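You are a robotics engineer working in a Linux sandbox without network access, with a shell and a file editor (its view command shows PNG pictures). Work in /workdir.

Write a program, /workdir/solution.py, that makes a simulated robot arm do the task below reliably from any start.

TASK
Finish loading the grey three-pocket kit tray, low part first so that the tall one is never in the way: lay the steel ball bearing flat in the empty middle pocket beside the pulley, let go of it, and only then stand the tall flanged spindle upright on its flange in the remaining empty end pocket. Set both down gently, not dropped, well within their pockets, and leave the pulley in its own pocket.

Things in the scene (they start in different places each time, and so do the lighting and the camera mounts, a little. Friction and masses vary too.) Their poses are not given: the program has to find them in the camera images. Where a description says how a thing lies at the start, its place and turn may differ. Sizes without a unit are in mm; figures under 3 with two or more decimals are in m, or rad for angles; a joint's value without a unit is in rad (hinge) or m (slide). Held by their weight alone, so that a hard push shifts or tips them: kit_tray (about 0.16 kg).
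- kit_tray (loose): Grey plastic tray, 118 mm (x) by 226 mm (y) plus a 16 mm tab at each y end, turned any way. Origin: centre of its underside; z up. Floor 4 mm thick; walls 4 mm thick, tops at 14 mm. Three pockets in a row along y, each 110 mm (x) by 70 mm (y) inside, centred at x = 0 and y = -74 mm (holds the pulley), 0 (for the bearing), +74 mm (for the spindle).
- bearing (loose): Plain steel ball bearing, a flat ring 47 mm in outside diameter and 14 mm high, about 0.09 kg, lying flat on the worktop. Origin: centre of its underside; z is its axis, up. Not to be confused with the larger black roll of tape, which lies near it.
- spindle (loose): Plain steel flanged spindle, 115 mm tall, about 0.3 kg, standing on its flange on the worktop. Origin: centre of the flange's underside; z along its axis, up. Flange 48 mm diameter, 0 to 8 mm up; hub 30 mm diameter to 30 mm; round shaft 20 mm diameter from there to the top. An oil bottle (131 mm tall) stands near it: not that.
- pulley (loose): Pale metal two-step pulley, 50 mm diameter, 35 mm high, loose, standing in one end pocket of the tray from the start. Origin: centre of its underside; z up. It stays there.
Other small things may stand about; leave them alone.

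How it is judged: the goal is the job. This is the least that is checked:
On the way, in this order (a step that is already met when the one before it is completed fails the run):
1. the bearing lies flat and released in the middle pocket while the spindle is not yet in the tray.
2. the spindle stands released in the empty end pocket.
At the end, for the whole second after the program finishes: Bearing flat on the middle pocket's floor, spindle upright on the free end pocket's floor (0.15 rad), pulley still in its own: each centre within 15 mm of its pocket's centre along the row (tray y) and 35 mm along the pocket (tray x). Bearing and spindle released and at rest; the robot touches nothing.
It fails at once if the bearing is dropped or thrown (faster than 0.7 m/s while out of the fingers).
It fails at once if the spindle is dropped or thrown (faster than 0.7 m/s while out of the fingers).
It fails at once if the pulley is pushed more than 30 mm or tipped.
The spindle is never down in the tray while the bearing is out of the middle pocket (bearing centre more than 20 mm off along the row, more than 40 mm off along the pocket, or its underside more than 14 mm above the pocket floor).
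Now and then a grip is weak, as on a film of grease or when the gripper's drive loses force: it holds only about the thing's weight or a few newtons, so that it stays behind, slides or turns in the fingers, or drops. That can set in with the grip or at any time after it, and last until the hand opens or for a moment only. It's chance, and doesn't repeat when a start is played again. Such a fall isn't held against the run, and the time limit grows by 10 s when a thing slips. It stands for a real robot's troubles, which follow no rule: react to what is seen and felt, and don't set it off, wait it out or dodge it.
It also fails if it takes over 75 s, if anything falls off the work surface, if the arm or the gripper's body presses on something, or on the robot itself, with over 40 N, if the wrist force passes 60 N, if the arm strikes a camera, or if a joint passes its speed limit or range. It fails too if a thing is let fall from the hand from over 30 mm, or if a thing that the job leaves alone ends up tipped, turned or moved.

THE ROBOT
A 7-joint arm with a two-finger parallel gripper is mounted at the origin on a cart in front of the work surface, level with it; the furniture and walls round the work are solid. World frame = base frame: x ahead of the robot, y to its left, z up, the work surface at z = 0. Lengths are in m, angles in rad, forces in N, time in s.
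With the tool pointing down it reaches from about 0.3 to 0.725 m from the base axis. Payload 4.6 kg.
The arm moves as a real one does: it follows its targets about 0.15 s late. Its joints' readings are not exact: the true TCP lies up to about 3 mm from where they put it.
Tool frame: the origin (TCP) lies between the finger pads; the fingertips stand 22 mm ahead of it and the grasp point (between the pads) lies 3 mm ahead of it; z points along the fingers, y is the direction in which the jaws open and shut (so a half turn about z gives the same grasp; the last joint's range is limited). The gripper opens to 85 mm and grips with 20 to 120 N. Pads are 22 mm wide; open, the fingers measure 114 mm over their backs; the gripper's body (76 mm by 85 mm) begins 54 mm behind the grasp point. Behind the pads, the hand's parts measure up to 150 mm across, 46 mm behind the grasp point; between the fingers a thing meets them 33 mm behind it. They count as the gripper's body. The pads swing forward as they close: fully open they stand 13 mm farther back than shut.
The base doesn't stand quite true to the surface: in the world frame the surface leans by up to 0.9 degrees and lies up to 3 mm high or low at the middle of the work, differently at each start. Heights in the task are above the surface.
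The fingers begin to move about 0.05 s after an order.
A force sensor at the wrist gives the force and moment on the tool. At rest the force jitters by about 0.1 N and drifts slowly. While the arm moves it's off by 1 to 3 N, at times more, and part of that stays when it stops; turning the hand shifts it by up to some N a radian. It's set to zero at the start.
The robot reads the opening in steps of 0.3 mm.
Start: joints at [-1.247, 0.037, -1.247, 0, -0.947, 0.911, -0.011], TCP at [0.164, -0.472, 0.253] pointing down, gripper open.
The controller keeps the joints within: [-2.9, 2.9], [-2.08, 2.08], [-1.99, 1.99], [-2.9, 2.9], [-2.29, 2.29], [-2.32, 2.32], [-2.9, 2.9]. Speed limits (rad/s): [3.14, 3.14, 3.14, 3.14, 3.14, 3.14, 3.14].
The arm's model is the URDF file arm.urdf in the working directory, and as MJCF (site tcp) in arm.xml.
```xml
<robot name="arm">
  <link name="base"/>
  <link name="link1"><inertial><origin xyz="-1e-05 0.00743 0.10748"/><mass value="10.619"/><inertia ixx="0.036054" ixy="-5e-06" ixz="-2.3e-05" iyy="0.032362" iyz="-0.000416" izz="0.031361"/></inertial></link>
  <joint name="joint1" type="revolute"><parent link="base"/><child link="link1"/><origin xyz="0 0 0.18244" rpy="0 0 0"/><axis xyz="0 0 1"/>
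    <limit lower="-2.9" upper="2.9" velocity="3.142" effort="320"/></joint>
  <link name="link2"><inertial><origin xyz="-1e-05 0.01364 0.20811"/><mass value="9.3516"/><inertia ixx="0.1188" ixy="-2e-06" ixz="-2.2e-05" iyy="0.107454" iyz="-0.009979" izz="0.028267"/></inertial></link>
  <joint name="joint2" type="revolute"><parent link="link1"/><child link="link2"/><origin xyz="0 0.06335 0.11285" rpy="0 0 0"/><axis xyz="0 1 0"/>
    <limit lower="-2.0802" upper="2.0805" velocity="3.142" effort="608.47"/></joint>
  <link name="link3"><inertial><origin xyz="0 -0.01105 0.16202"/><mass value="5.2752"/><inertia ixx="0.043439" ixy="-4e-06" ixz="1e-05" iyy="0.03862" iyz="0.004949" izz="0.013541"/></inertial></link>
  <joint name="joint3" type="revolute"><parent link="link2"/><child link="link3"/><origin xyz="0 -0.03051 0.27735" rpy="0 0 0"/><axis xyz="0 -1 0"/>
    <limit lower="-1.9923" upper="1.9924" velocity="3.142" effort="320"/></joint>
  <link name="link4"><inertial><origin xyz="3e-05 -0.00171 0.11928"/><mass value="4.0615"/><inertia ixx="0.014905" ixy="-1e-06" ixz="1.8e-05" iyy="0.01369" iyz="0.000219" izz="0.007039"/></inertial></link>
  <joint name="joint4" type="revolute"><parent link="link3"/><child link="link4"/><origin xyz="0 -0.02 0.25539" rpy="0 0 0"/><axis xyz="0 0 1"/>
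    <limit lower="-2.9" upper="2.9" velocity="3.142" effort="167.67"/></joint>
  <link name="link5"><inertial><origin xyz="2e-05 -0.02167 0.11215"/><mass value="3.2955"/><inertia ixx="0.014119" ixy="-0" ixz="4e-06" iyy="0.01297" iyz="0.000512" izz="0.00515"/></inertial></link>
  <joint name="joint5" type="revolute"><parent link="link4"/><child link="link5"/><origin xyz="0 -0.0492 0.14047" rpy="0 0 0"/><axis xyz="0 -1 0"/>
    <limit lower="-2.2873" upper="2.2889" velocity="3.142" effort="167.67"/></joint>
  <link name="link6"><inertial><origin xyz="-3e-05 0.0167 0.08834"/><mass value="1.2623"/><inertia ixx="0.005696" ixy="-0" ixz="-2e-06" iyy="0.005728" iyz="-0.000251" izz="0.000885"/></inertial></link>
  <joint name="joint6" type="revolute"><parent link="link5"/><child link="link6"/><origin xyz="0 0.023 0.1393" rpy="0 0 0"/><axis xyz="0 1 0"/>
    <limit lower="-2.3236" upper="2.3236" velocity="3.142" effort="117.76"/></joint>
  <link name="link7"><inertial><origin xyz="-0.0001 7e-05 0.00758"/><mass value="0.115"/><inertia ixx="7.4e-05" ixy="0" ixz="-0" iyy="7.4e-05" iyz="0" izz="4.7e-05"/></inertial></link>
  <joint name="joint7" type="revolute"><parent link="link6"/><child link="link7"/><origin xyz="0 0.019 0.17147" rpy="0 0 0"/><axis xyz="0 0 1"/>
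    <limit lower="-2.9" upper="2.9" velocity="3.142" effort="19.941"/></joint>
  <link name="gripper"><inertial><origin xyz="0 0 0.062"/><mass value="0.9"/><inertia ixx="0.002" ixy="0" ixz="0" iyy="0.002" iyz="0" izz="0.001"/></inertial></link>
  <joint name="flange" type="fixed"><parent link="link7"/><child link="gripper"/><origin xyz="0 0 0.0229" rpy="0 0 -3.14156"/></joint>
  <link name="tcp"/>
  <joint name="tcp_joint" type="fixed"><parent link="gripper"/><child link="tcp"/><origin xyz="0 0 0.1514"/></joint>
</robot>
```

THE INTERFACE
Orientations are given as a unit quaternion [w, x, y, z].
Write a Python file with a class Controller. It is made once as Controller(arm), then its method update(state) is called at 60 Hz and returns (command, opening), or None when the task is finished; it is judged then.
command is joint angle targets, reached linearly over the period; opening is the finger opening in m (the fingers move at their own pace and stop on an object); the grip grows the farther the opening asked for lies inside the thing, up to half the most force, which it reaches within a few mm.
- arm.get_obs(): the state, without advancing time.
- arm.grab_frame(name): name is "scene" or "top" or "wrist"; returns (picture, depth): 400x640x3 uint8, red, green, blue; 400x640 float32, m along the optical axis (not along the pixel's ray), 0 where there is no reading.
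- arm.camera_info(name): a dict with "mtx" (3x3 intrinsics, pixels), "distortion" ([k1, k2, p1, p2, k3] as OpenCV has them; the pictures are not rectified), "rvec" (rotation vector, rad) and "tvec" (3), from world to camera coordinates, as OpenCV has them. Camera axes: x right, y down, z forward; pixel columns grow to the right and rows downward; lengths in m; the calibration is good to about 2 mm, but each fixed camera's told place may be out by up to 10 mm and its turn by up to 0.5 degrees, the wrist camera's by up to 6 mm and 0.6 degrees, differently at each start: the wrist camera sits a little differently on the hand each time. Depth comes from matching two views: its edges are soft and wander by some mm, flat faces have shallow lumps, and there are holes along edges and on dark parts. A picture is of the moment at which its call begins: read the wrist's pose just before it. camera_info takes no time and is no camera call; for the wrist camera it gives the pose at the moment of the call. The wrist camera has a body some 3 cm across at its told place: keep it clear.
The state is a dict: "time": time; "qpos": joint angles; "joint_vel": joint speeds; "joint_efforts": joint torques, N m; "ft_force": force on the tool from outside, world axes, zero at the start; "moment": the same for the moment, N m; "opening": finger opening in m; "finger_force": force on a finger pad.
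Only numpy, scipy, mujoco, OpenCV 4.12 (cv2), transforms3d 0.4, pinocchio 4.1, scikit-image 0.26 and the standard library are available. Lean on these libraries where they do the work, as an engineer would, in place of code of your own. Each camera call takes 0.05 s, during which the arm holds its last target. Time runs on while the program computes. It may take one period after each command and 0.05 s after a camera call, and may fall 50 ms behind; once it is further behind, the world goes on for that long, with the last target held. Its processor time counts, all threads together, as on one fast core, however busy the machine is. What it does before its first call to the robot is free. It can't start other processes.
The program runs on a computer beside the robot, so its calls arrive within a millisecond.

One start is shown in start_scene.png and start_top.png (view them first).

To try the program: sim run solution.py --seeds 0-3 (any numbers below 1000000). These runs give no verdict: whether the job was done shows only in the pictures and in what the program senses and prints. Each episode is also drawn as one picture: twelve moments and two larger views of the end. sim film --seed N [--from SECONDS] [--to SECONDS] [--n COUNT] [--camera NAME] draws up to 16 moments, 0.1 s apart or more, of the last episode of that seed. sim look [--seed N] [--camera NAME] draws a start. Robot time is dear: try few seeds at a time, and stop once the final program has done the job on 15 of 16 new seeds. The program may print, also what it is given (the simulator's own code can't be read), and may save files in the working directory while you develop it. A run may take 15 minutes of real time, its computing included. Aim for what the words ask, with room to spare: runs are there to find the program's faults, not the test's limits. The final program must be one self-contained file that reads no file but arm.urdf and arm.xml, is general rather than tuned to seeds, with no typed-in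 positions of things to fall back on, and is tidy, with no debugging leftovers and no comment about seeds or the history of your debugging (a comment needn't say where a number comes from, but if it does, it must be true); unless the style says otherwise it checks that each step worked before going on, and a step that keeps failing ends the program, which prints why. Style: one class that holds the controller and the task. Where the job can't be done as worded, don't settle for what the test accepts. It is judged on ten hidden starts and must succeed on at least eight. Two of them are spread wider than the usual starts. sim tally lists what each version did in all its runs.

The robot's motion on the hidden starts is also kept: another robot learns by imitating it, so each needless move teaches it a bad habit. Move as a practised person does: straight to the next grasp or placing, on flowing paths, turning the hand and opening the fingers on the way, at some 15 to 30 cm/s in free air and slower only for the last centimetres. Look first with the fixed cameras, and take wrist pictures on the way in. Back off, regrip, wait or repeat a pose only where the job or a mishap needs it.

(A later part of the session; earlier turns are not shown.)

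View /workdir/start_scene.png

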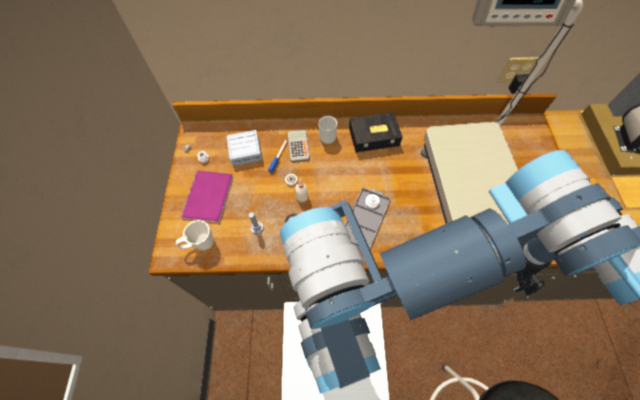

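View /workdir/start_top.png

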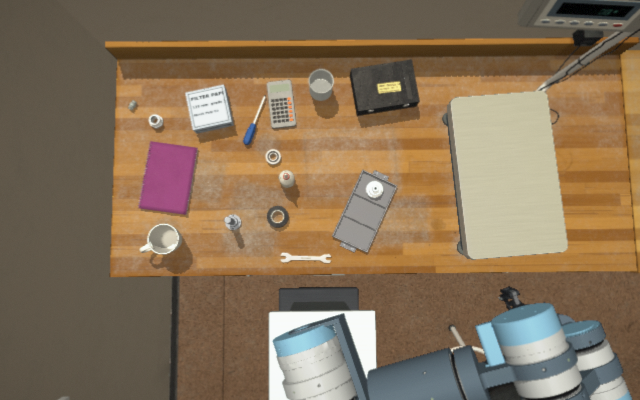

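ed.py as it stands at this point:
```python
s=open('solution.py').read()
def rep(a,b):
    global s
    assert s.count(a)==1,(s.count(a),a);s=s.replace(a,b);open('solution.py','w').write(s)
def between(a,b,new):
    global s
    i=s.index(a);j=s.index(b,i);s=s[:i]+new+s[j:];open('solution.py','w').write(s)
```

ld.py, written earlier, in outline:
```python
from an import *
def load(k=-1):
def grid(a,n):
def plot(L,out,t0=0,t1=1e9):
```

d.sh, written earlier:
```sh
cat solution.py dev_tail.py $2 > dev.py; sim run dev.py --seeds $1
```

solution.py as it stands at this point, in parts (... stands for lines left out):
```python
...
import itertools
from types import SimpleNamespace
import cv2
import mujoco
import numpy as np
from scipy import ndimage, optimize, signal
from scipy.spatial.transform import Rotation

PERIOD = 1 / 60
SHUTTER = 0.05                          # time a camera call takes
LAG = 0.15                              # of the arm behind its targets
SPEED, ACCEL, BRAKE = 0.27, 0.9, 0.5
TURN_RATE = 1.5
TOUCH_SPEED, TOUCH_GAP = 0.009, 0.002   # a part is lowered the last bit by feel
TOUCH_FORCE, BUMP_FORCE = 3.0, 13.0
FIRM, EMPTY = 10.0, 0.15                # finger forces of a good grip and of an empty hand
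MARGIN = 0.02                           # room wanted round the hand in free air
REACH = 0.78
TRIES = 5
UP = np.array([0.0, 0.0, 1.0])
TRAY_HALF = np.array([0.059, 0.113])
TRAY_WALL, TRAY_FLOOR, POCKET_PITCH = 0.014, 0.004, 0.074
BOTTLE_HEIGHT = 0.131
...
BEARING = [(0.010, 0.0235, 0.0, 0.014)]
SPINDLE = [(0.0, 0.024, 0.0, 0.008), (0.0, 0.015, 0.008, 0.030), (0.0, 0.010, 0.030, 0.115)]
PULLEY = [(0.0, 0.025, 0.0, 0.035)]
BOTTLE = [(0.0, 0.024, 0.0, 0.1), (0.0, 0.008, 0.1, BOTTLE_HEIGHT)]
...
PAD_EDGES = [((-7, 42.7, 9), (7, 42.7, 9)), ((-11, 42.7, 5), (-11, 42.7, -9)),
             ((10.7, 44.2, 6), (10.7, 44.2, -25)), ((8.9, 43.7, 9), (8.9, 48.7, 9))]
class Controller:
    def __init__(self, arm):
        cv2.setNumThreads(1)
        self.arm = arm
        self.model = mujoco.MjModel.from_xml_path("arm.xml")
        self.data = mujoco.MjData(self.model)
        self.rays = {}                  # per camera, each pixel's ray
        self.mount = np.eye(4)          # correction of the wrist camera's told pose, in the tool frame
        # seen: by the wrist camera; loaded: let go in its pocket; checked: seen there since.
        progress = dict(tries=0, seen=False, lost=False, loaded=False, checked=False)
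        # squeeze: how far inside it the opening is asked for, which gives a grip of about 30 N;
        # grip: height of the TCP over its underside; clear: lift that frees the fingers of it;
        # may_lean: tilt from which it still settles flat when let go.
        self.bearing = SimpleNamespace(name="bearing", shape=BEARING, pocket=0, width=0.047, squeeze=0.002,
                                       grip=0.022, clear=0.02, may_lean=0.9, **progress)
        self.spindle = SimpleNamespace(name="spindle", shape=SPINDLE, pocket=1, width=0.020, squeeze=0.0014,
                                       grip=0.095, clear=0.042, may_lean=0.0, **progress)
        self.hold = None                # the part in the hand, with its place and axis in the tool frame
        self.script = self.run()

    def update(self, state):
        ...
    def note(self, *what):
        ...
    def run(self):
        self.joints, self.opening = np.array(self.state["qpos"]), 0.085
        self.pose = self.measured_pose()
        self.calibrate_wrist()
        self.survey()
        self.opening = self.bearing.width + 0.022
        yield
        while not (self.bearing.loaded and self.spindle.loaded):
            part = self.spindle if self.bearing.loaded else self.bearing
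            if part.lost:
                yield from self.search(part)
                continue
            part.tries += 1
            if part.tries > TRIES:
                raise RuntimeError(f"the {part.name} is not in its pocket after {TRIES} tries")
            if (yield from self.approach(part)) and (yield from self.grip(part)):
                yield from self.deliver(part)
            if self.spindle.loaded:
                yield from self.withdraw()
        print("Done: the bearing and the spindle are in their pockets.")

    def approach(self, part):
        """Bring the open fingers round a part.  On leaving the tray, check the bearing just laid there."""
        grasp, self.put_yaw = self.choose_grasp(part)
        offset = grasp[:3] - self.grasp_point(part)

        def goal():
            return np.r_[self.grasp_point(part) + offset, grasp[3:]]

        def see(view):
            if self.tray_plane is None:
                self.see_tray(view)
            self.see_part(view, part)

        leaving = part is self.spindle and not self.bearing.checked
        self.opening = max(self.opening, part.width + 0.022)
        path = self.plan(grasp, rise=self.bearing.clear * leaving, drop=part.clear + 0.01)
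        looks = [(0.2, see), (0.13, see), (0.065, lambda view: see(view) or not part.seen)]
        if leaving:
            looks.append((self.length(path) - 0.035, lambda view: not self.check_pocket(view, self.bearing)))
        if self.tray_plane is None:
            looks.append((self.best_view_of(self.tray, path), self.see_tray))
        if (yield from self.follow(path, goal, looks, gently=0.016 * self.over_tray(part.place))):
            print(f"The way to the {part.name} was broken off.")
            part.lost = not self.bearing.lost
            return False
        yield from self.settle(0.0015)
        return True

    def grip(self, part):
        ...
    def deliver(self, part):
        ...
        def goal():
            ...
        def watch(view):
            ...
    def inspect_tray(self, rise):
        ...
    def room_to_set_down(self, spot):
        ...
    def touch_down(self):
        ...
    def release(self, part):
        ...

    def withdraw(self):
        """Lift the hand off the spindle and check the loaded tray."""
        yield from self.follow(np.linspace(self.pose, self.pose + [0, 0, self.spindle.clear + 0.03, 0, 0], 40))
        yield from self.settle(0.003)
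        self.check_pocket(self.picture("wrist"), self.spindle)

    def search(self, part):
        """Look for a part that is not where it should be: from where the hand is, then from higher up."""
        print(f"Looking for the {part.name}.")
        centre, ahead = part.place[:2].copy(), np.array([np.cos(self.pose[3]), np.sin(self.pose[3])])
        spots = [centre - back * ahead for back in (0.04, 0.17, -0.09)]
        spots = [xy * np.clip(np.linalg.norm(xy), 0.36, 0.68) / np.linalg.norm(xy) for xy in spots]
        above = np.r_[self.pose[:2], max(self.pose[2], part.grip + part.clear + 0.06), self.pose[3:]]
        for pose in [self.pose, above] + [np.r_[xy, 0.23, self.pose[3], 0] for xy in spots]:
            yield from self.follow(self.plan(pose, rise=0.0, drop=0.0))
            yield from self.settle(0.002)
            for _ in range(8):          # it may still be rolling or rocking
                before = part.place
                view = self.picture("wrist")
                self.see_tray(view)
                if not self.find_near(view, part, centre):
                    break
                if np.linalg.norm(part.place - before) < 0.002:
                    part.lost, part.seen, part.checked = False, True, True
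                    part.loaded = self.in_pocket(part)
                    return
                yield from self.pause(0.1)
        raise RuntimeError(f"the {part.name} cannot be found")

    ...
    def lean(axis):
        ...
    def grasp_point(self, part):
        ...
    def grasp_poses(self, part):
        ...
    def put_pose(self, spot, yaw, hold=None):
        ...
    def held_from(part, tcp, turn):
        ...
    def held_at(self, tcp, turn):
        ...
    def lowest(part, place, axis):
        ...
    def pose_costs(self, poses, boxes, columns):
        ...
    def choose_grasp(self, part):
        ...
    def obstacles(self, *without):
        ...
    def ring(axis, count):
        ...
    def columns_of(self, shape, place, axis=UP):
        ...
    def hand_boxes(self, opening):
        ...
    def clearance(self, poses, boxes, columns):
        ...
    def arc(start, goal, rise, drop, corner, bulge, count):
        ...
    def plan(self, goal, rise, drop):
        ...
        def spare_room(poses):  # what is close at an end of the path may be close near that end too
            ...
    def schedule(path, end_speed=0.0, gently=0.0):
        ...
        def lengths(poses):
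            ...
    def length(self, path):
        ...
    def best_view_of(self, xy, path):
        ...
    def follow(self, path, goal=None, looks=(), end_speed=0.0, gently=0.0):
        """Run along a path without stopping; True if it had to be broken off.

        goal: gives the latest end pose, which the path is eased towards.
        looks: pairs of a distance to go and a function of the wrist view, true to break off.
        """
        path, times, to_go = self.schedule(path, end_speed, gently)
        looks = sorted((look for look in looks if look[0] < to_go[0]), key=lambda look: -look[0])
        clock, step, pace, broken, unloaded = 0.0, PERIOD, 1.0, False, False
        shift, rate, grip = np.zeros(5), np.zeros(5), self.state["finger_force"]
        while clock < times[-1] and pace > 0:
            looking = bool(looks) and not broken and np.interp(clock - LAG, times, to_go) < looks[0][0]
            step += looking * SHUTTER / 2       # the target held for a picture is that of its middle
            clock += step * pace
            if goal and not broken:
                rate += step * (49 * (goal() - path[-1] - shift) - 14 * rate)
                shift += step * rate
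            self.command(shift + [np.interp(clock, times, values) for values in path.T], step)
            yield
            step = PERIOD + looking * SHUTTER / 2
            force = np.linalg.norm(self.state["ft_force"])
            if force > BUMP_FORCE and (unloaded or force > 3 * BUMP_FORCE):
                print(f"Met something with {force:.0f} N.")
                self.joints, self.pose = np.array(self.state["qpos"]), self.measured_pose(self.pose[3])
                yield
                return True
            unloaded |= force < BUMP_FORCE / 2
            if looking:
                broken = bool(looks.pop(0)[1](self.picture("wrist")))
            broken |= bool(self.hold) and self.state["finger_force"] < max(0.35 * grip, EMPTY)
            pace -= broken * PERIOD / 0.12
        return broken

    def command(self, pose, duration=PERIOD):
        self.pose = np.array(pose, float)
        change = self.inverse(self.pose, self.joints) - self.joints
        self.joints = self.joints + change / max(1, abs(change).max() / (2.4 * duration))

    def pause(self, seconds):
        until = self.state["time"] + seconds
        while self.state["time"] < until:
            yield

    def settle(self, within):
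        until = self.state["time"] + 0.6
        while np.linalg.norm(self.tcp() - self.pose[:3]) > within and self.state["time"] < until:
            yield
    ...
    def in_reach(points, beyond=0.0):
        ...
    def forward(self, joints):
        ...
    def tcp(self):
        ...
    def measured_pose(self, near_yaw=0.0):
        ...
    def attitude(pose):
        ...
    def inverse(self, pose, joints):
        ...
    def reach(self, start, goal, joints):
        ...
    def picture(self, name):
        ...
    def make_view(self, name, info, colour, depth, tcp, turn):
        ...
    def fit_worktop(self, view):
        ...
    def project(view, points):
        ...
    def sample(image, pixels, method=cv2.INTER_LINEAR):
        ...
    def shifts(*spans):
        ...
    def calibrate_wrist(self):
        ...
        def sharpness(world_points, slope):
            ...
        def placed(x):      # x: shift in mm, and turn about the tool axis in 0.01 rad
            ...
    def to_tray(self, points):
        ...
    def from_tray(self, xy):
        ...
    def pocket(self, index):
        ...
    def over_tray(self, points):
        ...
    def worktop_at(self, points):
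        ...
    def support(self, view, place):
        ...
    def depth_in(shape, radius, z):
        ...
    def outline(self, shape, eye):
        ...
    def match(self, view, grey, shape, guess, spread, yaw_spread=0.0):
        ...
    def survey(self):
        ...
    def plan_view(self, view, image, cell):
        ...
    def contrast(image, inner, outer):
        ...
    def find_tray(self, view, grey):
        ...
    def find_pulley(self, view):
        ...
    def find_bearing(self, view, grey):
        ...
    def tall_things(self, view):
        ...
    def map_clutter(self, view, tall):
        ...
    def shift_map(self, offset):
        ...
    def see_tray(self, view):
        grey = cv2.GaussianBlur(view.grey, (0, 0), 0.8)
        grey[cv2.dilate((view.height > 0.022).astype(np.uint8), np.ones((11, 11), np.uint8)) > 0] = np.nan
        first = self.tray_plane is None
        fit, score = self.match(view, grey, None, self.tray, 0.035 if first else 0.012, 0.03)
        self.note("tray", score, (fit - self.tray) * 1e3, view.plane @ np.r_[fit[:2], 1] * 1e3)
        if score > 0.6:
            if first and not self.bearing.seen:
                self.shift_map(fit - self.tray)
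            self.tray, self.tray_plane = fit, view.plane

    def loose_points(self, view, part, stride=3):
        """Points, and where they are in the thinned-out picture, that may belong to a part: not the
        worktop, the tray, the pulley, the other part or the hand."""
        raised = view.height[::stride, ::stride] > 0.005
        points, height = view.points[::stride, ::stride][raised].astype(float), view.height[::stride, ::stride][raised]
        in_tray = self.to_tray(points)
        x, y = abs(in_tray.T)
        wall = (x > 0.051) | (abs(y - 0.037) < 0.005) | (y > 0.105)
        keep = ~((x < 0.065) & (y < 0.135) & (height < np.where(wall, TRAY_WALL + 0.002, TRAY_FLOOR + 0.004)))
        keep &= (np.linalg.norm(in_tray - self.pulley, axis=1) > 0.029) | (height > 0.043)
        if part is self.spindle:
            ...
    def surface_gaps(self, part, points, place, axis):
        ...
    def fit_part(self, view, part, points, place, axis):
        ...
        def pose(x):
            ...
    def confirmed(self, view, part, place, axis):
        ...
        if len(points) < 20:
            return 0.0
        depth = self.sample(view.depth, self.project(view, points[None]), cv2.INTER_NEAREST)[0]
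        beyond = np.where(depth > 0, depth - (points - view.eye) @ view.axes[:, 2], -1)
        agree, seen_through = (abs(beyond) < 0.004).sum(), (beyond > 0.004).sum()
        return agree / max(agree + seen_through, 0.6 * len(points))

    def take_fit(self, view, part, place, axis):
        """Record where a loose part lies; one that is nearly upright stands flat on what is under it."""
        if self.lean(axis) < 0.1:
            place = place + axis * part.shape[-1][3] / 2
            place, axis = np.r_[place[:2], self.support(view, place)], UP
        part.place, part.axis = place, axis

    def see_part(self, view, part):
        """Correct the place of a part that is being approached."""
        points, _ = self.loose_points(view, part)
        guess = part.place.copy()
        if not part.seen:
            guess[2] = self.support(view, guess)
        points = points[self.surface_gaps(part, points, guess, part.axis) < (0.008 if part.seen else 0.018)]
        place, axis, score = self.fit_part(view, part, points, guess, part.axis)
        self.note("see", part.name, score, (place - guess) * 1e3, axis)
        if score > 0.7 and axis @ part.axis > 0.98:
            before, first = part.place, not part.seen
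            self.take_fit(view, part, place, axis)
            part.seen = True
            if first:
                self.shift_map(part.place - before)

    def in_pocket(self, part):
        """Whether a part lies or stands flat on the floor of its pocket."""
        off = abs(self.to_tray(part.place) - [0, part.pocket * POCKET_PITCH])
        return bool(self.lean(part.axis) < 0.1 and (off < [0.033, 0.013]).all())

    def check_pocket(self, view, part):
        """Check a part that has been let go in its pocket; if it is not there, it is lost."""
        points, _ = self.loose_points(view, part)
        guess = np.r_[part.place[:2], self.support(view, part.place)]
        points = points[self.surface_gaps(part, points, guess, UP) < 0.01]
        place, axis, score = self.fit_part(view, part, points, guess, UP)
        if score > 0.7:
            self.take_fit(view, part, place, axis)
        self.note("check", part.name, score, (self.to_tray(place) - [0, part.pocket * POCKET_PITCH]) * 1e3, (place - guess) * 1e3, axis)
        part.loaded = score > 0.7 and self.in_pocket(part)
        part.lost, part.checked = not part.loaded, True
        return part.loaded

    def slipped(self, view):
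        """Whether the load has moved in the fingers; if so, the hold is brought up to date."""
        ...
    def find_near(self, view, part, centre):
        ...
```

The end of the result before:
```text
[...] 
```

```bash
cd /workdir; python - <<'E'
from ed import *
rep("max(0.35 * grip, EMPTY)","max(0.7 * grip, EMPTY)")
E
cat > knock.py <<'E'
C1=Controller
class Controller(C1):
    knocked=False
    def deliver(self,part):
        if part is self.spindle and not self.knocked:
            self.knocked=True
            cols=self.obstacles(part); best=None
            for y in np.arange(-1.5,1.5,.3):
              for sg in (1,-1):
                d=sg*np.array([np.cos(y),np.sin(y)])
                c=min(np.linalg.norm(cols[:,:2]-part.place[:2]-d*k,axis=1).min() for k in (.07,.11,.15))
                if best is None or c>best[0]:best=(c,d,y,sg)
            _,d,y,sg=best
            p=self.pose.copy();p[2]+=.02;p[3]=y
            yield from self.follow(np.linspace(self.pose,p,60))
            p[4]=-sg*.65;R=self.attitude(p);pl,ax=R@self.hold.place,R@self.hold.axis
            p[:2]=part.place[:2]-pl[:2];p[2]=part.place[2]+.002-self.lowest(part,pl,ax)
            yield from self.follow(np.linspace(self.pose,p,60))
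            yield from self.pause(.3)
            yield from self.release(part);yield from self.pause(.5)
            p=self.pose.copy();p[2]=.15
            yield from self.follow(np.linspace(self.pose,p,60))
            p[4]=0
            yield from self.follow(np.linspace(self.pose,p,60))
            part.lost=True
            return
        yield from super().deliver(part)
E
sh d.sh 6 knock.py | grep -v -e slow -e held -e " tray"
```

```text
seed 6: ran (21.95 s, 0.83 s of it while the program computed)
  peaks (forces smoothed over 0.04 s; joint_speed as a share of its limit): {'wrist_N': 19.23, 'joint_speed': 0.76}
  printed:
    0.00 survey {'tray': (array([ 0.482, -0.125,  2.362]), 0.9241694344414605), 'bearing': (array([ 0.673, -0.002,  0.   ]), 0.8862129211425781), 'spindle': (array([0.527, 0.194, 0.   ]), 0.9103474271470222)}
    0.00 pulley -1.4298115
    0.19 plan [0.    0.03  0.069 0.   ] 0.002 [ 0.038  0.038  0.038 -0.002  0.038  0.038]
    2.66 see bearing 1.0 [ 0.596 -0.614 -0.622] [0.004 0.004 1.   ]
    2.91 see bearing 1.0 [-0.086 -0.557 -0.889] [0.018 0.003 1.   ]
    3.16 see bearing 1.0 [-0.466 -0.149 -0.843] [0.004 0.002 1.   ]
    4.04 grip 45.724 28.233 [-4.51  -0.756 19.607]
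    4.04 plan [0.02  0.022 0.025 0.   ] 0.002 [0.038 0.011 0.038 0.038]
    6.08 touch 17 11.647
    6.21 plan [0.02  0.052 0.032 0.   ] 0.002 [ 0.012  0.038 -0.002  0.038  0.038 -0.002]
    6.66 check bearing 1.0 [ 0.183 -0.322] [-0.231 -0.368 -0.794] [0.01  0.004 1.   ]
    7.42 see spindle 0.793 [ 0.998 -0.486  0.145] [ 0.006 -0.011  1.   ]
    7.69 see spindle 0.992 [-0.832  0.195 -0.426] [ 0.013 -0.001  1.   ]
    7.99 see spindle 1.0 [-1.527 -0.047 -0.136] [ 0.016 -0.011  1.   ]
    9.01 grip 19.312 28.984 [-1.189  0.161 11.648]
    Looking for the spindle.
    14.41 find 0.926 [0.543 0.174 0.025] [ 0.606 -0.781 -0.15 ] [0.93 0.65 0.36 0.35 0.31 0.3 ]
    14.76 find 0.951 [0.544 0.174 0.025] [ 0.606 -0.782 -0.148] [0.95 0.43 0.4  0.38 0.33 0.25]
    14.76 plan [0.    0.052 0.025 0.   ] 0.0 [0.038 0.038 0.038 0.038 0.038 0.014]
    15.57 see spindle 0.975 [ 0.124  0.355 -0.085] [ 0.601 -0.787 -0.142]
    15.88 see spindle 0.967 [0.408 0.414 0.707] [ 0.601 -0.786 -0.141]
    16.18 see spindle 0.993 [ 0.108 -0.113  1.076] [ 0.599 -0.788 -0.146]
    17.08 grip 19.028 22.458 [0.017 0.132 3.142]
    17.08 plan [0.06  0.022 0.042 0.   ] 0.002 [0.038 0.002 0.038 0.023]
    19.58 touch 17 6.462
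    20.60 check spindle 0.792 [-1.211  0.929] [-0.421  1.324  0.316] [ 0.019 -0.006  1.   ]
    Done: the bearing and the spindle are in their pockets.
seed 6 drawn, picture: /workdir/pics/film_25_6.png
1 run
```

View /workdir/pics/film_25_6.png

```bash
cd /workdir; python ld.py -1; python - <<'E'
from ld import *
import solution as S,time
from types import SimpleNamespace as NS
d=pickle.load(open(sorted(glob.glob('data/p*.pkl'))[0],'rb'))
class A:
    get_obs=lambda s:d['st'];camera_info=lambda s,n:d[n][0];grab_frame=lambda s,n:d[n][1:]
c=S.Controller(A());c.update(d['st']);c.clutter=c.clutter[c.clutter[:,0]>.72];c.bearing.place=np.r_[c.pocket(0),.004]
q0,p0=c.joints,c.pose
for xy in [(.38,.12),(.45,.1),(.52,.15),(.6,.1),(.66,.15)]:
    row=[]
    for h in np.arange(0,6.28,.785):
        p=np.r_[xy,.18,.3,0];c.joints=q0
        for x in np.linspace(p0,p,50):c.joints=c.inverse(x,c.joints)
        c.pose=p;ax=np.array([np.cos(h)*.99,np.sin(h)*.99,-.14]);c.spindle.axis=ax;c.spindle.place=np.r_[xy,.024]-.05*ax*[1,1,0]
        t=time.process_time()
        try:g,y=c.choose_grasp(c.spindle);row.append(f'{g[4]:+.2f}({time.process_time()-t:.1f}s)')
        except RuntimeError:row.append(f'  -- ({time.process_time()-t:.1f}s)')
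    print(xy,*row)
E
```

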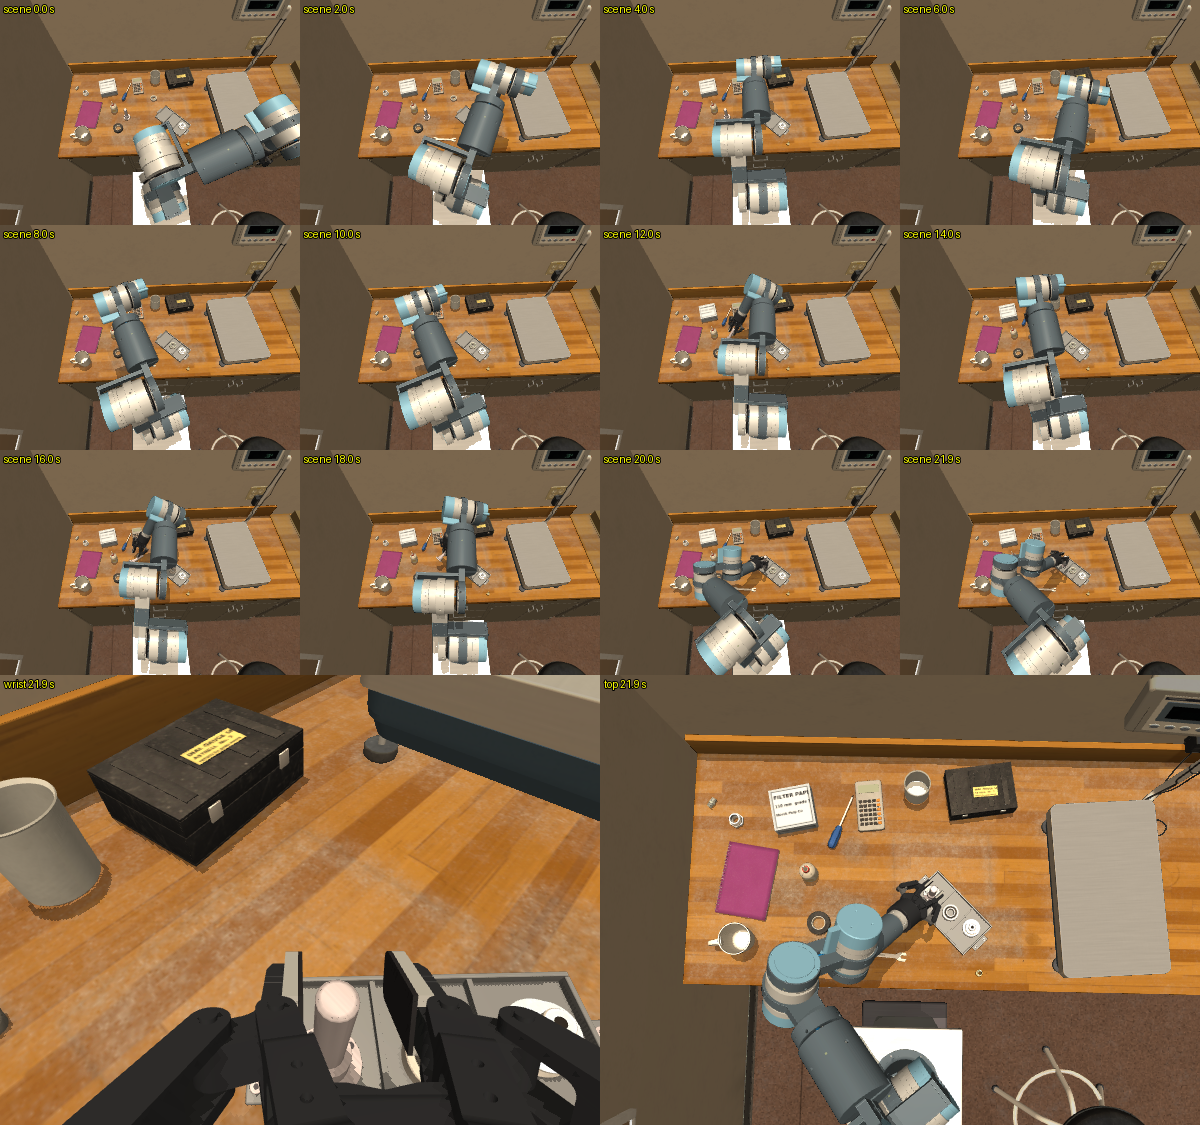

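```text
(0.38, 0.12) -1.00(0.6s) -0.80(0.5s) -0.80(0.8s) +0.80(1.0s)   -- (0.2s)   -- (0.1s) +0.80(0.8s) -0.60(0.9s)
(0.45, 0.1) -0.80(0.8s) -0.80(0.8s) -0.80(1.0s) +1.00(1.1s) +0.45(0.4s) +0.45(0.6s) +0.60(0.6s) -0.45(0.9s)
(0.52, 0.15) -0.60(0.4s) -0.80(0.4s) -0.80(0.8s) +1.00(1.0s) +0.60(0.5s) +0.60(0.4s) +0.80(0.9s) -0.80(0.8s)
(0.6, 0.1) -0.45(0.5s) -0.60(0.7s) -0.80(0.9s) +1.00(1.0s) +0.60(0.5s) +0.60(0.8s) -0.60(1.0s) -0.60(0.8s)
(0.66, 0.15)   -- (0.2s)   -- (0.4s) -0.45(0.8s) +1.00(1.0s) +0.80(0.8s) +0.80(0.9s) -0.60(0.8s) -0.45(0.9s)
```

```bash
cd /workdir; python - <<'E'
from ed import *
between("            if part.lost:\n","        print(\"Done",'''            if part.lost:
                yield from self.search(part)
            else:
                part.tries += 1
                if part.tries > TRIES:
                    raise RuntimeError(f"the {part.name} is not in its pocket after {TRIES} tries")
                if (yield from self.approach(part)) and (yield from self.grip(part)):
                    yield from self.deliver(part)
            if self.spindle.loaded:
                yield from self.withdraw()
''')
rep('''        leaving = part is self.spindle and not self.bearing.checked
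''','''        low = self.pose[2] < 0.05 and np.linalg.norm(grasp[:2] - self.pose[:2]) > 0.005
''')
rep("self.bearing.clear * leaving","self.bearing.clear * low")
rep("        if leaving:","        if part is self.spindle and not self.bearing.checked:")
between('''        yield from self.follow(np.linspace(self.pose, self.pose + [0, 0, self.spindle''',"    def search",'''        above = self.pose.copy()
        above[2] = max(above[2], self.spindle.place[2] + self.spindle.grip + self.spindle.clear + 0.03)
        yield from self.follow(np.linspace(self.pose, above, 40))
        yield from self.settle(0.003)
        if not self.spindle.checked:
            self.check_pocket(self.picture("wrist"), self.spindle)

''')
rep("Lift the hand off the spindle and check the loaded tray.","Lift the hand off the spindle and check how it stands.")
between("    def take_fit","    def see_part",'''    def take_fit(self, view, part, place, axis):
        """Record where a loose part is; one that is nearly upright and nearly down stands flat."""
        middle = place + axis * part.shape[-1][3] / 2
        floor = self.support(view, middle)
        part.flat = bool(self.lean(axis) < 0.1 and place[2] < floor + 0.0035)
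        part.place, part.axis = (np.r_[middle[:2], floor], UP) if part.flat else (place, axis)

''')
rep("bool(self.lean(part.axis) < 0.1 and (off < [0.033, 0.013]).all())","part.flat and bool((off < [0.033, 0.013]).all())")
rep("progress = dict(tries=0,","progress = dict(tries=0, flat=True,")
rep("# seen: by the wrist camera; loaded: let go in its pocket; checked: seen there since.","# flat: on the worktop or the tray's floor; seen: by the wrist camera;\n        # loaded: let go in its pocket; checked: seen there since.")
rep('''        part.lost, part.checked = not part.loaded, True
''','''        part.lost, part.checked = not part.loaded, True
        if part.loaded:
            off = np.linalg.norm(part.place[:2] - self.pocket(part.pocket))
            print(f"The {part.name} is in its pocket, {1000 * off:.0f} mm from the centre.")
''')
rep('''            self.tray, self.tray_plane = fit, view.plane
''','''            self.tray, self.tray_plane = fit, view.plane
            if first:
                self.check_pulley(view)

    def check_pulley(self, view):
        """Turn the tray's frame round if the pulley turns out to be in the pocket taken for free."""
        xy = self.to_tray(view.points[abs(view.height - 0.03) < 0.012])
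        taken, free = (xy[(abs(xy - [0, index * POCKET_PITCH]) < [0.055, 0.035]).all(1)] for index in (-1, 1))
        self.note("pulley px", len(taken), len(free))
        if len(free) > 400 + 3 * len(taken):
            self.tray[2] += np.pi
            self.pulley = -free.mean(0)
''')
rep("clock, step, pace, broken, unloaded = 0.0, PERIOD, 1.0, False, False","clock, step, pace, ease, broken, unloaded = 0.0, PERIOD, 1.0, 1.0, False, False")
rep("clock += step * pace","clock += step * pace * ease")
rep('''            self.command(shift + [np.interp(clock, times, values) for values in path.T], step)
''','''            joint_speed = self.command(shift + [np.interp(clock, times, values) for values in path.T], step)
            ease += 0.3 * (min(1, ease * JOINT_SPEED / (joint_speed + 1e-9)) - ease)
''')
between("    def command(","    def pause",'''    def command(self, pose, duration=PERIOD):
        """Set the joint targets for a pose; returns the highest joint speed that it asks for."""
        self.pose = np.array(pose, float)
        change = self.inverse(self.pose, self.joints) - self.joints
        speed = abs(change).max() / duration
        self.joints = self.joints + change / max(1, speed / (1.4 * JOINT_SPEED))
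        return speed

''')
rep("TURN_RATE = 1.5","TURN_RATE, JOINT_SPEED = 1.5, 1.7")
E
sh d.sh 10-13 | grep -v -e slow -e "held 1.0" -e "held 0.9" -e survey
```

```text
seed 10: ran (17.31 s, 0.56 s of it while the program computed)
  peaks (forces smoothed over 0.04 s; joint_speed as a share of its limit): {'wrist_N': 23.86, 'joint_speed': 0.42}
  printed:
    0.00 pulley -1.6772404
    0.68 plan [0.    0.03  0.072 0.   ] 0.002 [ 0.038  0.024  0.038 -0.002  0.038  0.038]
    1.51 tray 0.764 [  3.75  -8.75 -25.  ] 2.73
    1.51 pulley px 6 0
    3.26 see bearing 1.0 [-5.382  5.567 -0.508] [ 0.001 -0.     1.   ]
    3.51 see bearing 1.0 [ 0.309  0.202 -1.482] [ 0.017 -0.001  1.   ]
    3.76 see bearing 1.0 [-0.318 -0.147 -1.52 ] [ 0.011 -0.021  1.   ]
    4.64 grip 45.724 26.538 [-3.862 -2.605 25.145]
    4.64 plan [0.02  0.022 0.055 0.   ] 0.002 [0.027 0.008 0.038 0.038]
    6.94 tray 0.0 [ 6.   -2.25 30.  ] -1.415
    7.12 tray 0.553 [ 0.   1.5 20. ] -1.15
    8.29 tray 0.506 [-1.5   0.75 30.  ] -1.472
    8.29 halted [ 0.608 -0.287  0.004] [-0.  0.  1.] 0.002 26.337
    8.47 plan [0.02  0.052 0.044 0.   ] 0.002 [ 0.011  0.038 -0.002  0.038  0.038 -0.002]
    8.93 check bearing 1.0 [-1.011  0.249] [ 0.81   0.673 -0.822] [ 0.007 -0.012  1.   ]
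    The bearing is in its pocket, 1 mm from the centre.
    10.16 see spindle 0.741 [4.134 1.048 0.269] [ 0.004 -0.038  0.999]
    10.41 see spindle 0.937 [-0.069  0.907 -0.78 ] [-0.002 -0.004  1.   ]
    10.69 see spindle 1.0 [ 0.083 -0.019 -1.154] [-0.    -0.001  1.   ]
    11.69 grip 19.312 29.728 [-2.245 -0.391 14.763]
    11.69 plan [0.042 0.022 0.049 0.   ] 0.002 [0.038 0.002 0.038 0.015]
    13.86 tray 0.864 [ 1.5  0.  30. ] -0.613
    14.06 tray 0.837 [ 0.  0. -5.] -0.722
    14.94 touch 22 8.858
    15.96 check spindle 1.0 [-0.349  0.548] [ 0.646 -0.057 -0.716] [ 0.004 -0.004  1.   ]
    The spindle is in its pocket, 1 mm from the centre.
    Done: the bearing and the spindle are in their pockets.
seed 11: ran (13.95 s, 0.43 s of it while the program computed)
  peaks (forces smoothed over 0.04 s; joint_speed as a share of its limit): {'wrist_N': 21.8, 'joint_speed': 0.27}
  printed:
    0.00 pulley -2.7215824
    0.55 plan [0.    0.03  0.074 0.   ] 0.002 [ 0.038  0.019  0.038 -0.002  0.038  0.038]
    2.67 tray 0.853 [12.5   6.25 10.  ] -4.441
    2.67 pulley px 1727 0
    3.18 see bearing 0.03 [-0.849 -9.609  4.644] [0.008 0.158 0.987]
    3.45 see bearing 1.0 [-1.574 -3.709 -0.803] [0.015 0.003 1.   ]
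    3.68 see bearing 1.0 [ 0.788 -0.379 -0.754] [0.005 0.002 1.   ]
    4.57 grip 45.724 28.793 [-4.01  -1.476 23.41 ]
    4.57 plan [0.02  0.022 0.046 0.   ] 0.002 [0.02  0.011 0.038 0.038]
    5.82 tray 0.0 [-1.5  4.5 -5. ] -3.407
    6.02 tray 0.0 [ 0. -3. -5.] -3.254
    6.75 touch 13 5.157
    6.88 plan [0.02  0.052 0.025 0.   ] 0.002 [ 0.012  0.038 -0.002  0.038  0.038 -0.002]
    7.33 check bearing 1.0 [0.379 0.412] [-0.371 -0.471 -0.809] [0.008 0.009 1.   ]
    The bearing is in its pocket, 0 mm from the centre.
    7.63 see spindle 0.299 [-1.19   0.877  0.359] [ 0.013 -0.009  1.   ]
    7.90 see spindle 0.537 [0.419 0.198 0.182] [-0.001 -0.03   1.   ]
    8.23 see spindle 1.0 [-0.168 -1.069 -0.361] [0.013 0.009 1.   ]
    9.28 grip 19.312 28.773 [-0.972 -0.616  5.574]
    9.28 plan [0.042 0.022 0.025 0.   ] 0.002 [0.038 0.011 0.038 0.025]
    10.52 tray 0.847 [-1.5  -6.75 -5.  ] -2.533
    10.72 tray 0.874 [0.  1.5 0. ] -2.626
    11.58 touch 21 8.858
    12.60 check spindle 1.0 [ 0.328 -0.002] [-0.509 -0.339 -0.34 ] [0.005 0.005 1.   ]
    The spindle is in its pocket, 0 mm from the centre.
    Done: the bearing and the spindle are in their pockets.
seed 12: ran (13.69 s, 0.12 s of it while the program computed)
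  peaks (forces smoothed over 0.04 s; joint_speed as a share of its limit): {'wrist_N': 20.89, 'joint_speed': 0.54}
  printed:
    0.00 pulley -1.5998402
    0.24 plan [0.    0.03  0.078 0.   ] 0.002 [ 0.038  0.036  0.038 -0.002  0.038  0.024]
    2.58 tray 0.821 [-1.25 -5.   -5.  ] 0.341
    2.58 pulley px 2282 0
    3.02 see bearing 0.597 [-3.634  0.393 -0.015] [0.032 0.022 0.999]
    3.29 see bearing 1.0 [-2.633 -0.979 -0.773] [-0.007  0.002  1.   ]
    3.52 see bearing 1.0 [-0.202 -0.82  -0.756] [-0.008  0.003  1.   ]
    4.42 grip 45.724 28.665 [-4.624 -0.958 21.882]
    4.42 plan [ 0.02   0.022  0.042 -0.04 ] 0.0 [0.036 0.011 0.024 0.038]
    5.59 tray 0.0 [-10.5    3.75  15.  ] 0.006
    5.79 tray 0.0 [ 3.75 -3.   10.  ] 0.444
    6.64 touch 20 10.5
    6.78 plan [0.02  0.052 0.042 0.   ] 0.002 [ 0.012  0.038 -0.002  0.038  0.038 -0.002]
    7.22 check bearing 1.0 [-0.412  0.189] [ 0.256  0.208 -0.49 ] [-0.009  0.003  1.   ]
    The bearing is in its pocket, 0 mm from the centre.
    7.54 see spindle 1.0 [-0.156  2.4    0.278] [-0.008 -0.008  1.   ]
    7.81 see spindle 0.73 [ 0.901 -0.231 -0.706] [-0.01  0.    1.  ]
    8.12 see spindle 1.0 [ 0.945 -0.532 -0.184] [-0.01  0.    1.  ]
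    9.12 grip 19.312 27.564 [-1.199 -0.328  3.91 ]
    9.12 plan [0.042 0.022 0.025 0.   ] 0.002 [0.036 0.011 0.038 0.024]
    10.26 tray 0.951 [-0.75  0.   10.  ] -0.077
    10.46 tray 0.936 [-0.75 -0.75 10.  ] 0.364
    11.32 touch 21 12.525
    12.34 check spindle 1.0 [-0.985  0.785] [0.949 0.573 0.135] [-0.006  0.     1.   ]
    The spindle is in its pocket, 1 mm from the centre.
    Done: the bearing and the spindle are in their pockets.
seed 13: ran (15.77 s, 0.17 s of it while the program computed)
  peaks (forces smoothed over 0.04 s; joint_speed as a share of its limit): {'wrist_N': 19.61, 'joint_speed': 0.52}
  printed:
    0.00 pulley -1.5118313
    0.28 plan [0.   0.03 0.08 0.  ] 0.002 [ 0.038  0.022  0.038 -0.002  0.038  0.038]
    2.20 tray 0.925 [-11.25  -3.75  10.  ] -2.979
    2.20 pulley px 1818 0
    3.55 see bearing 0.629 [-3.576 -1.823  0.514] [0.11  0.016 0.994]
    3.82 see bearing 1.0 [-2.391 -1.9   -0.785] [0.017 0.    1.   ]
    4.07 see bearing 1.0 [ 0.538  0.125 -0.107] [ 0.008 -0.005  1.   ]
    4.93 grip 45.724 28.419 [-4.006 -1.976 20.216]
    4.93 plan [ 0.02   0.022  0.047 -0.12 ] 0.002 [0.024 0.011 0.038 0.038]
    7.17 tray 0.714 [ 0.75  0.   -5.  ] -1.974
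    7.35 tray 0.0 [ 2.25  0.   10.  ] -2.072
    8.20 touch 20 7.042
    8.33 plan [0.02  0.052 0.028 0.   ] 0.002 [ 0.012  0.038 -0.002  0.038  0.038 -0.002]
    8.78 check bearing 1.0 [0.026 0.495] [ 0.459 -0.037 -0.566] [ 0.006 -0.011  1.   ]
    The bearing is in its pocket, 1 mm from the centre.
    9.40 see spindle 1.0 [ 0.717  2.555 -0.101] [ 0.004 -0.01   1.   ]
    9.65 see spindle 1.0 [-0.136 -0.294  0.137] [ 0.009 -0.002  1.   ]
    9.97 see spindle 1.0 [ 0.124 -0.263  0.154] [ 0.004 -0.003  1.   ]
    10.98 grip 19.312 28.338 [ 0.029 -1.138 11.664]
    10.98 plan [0.042 0.022 0.028 0.   ] 0.002 [0.038 0.011 0.038 0.024]
    12.32 tray 0.91 [ 0.75 -0.75 -5.  ] -2.627
    12.52 tray 0.924 [-0.75  0.   10.  ] -2.67
    13.40 touch 22 10.78
    14.42 check spindle 1.0 [-0.159  0.79 ] [0.599 0.192 0.088] [ 0.002 -0.003  1.   ]
    The spindle is in its pocket, 1 mm from the centre.
    Done: the bearing and the spindle are in their pockets.
seed 10 drawn, picture: /workdir/pics/film_29_10.png
seed 11 drawn, picture: /workdir/pics/film_29_11.png
seed 12 drawn, picture: /workdir/pics/film_29_12.png
seed 13 drawn, picture: /workdir/pics/film_29_13.png
4 run
```

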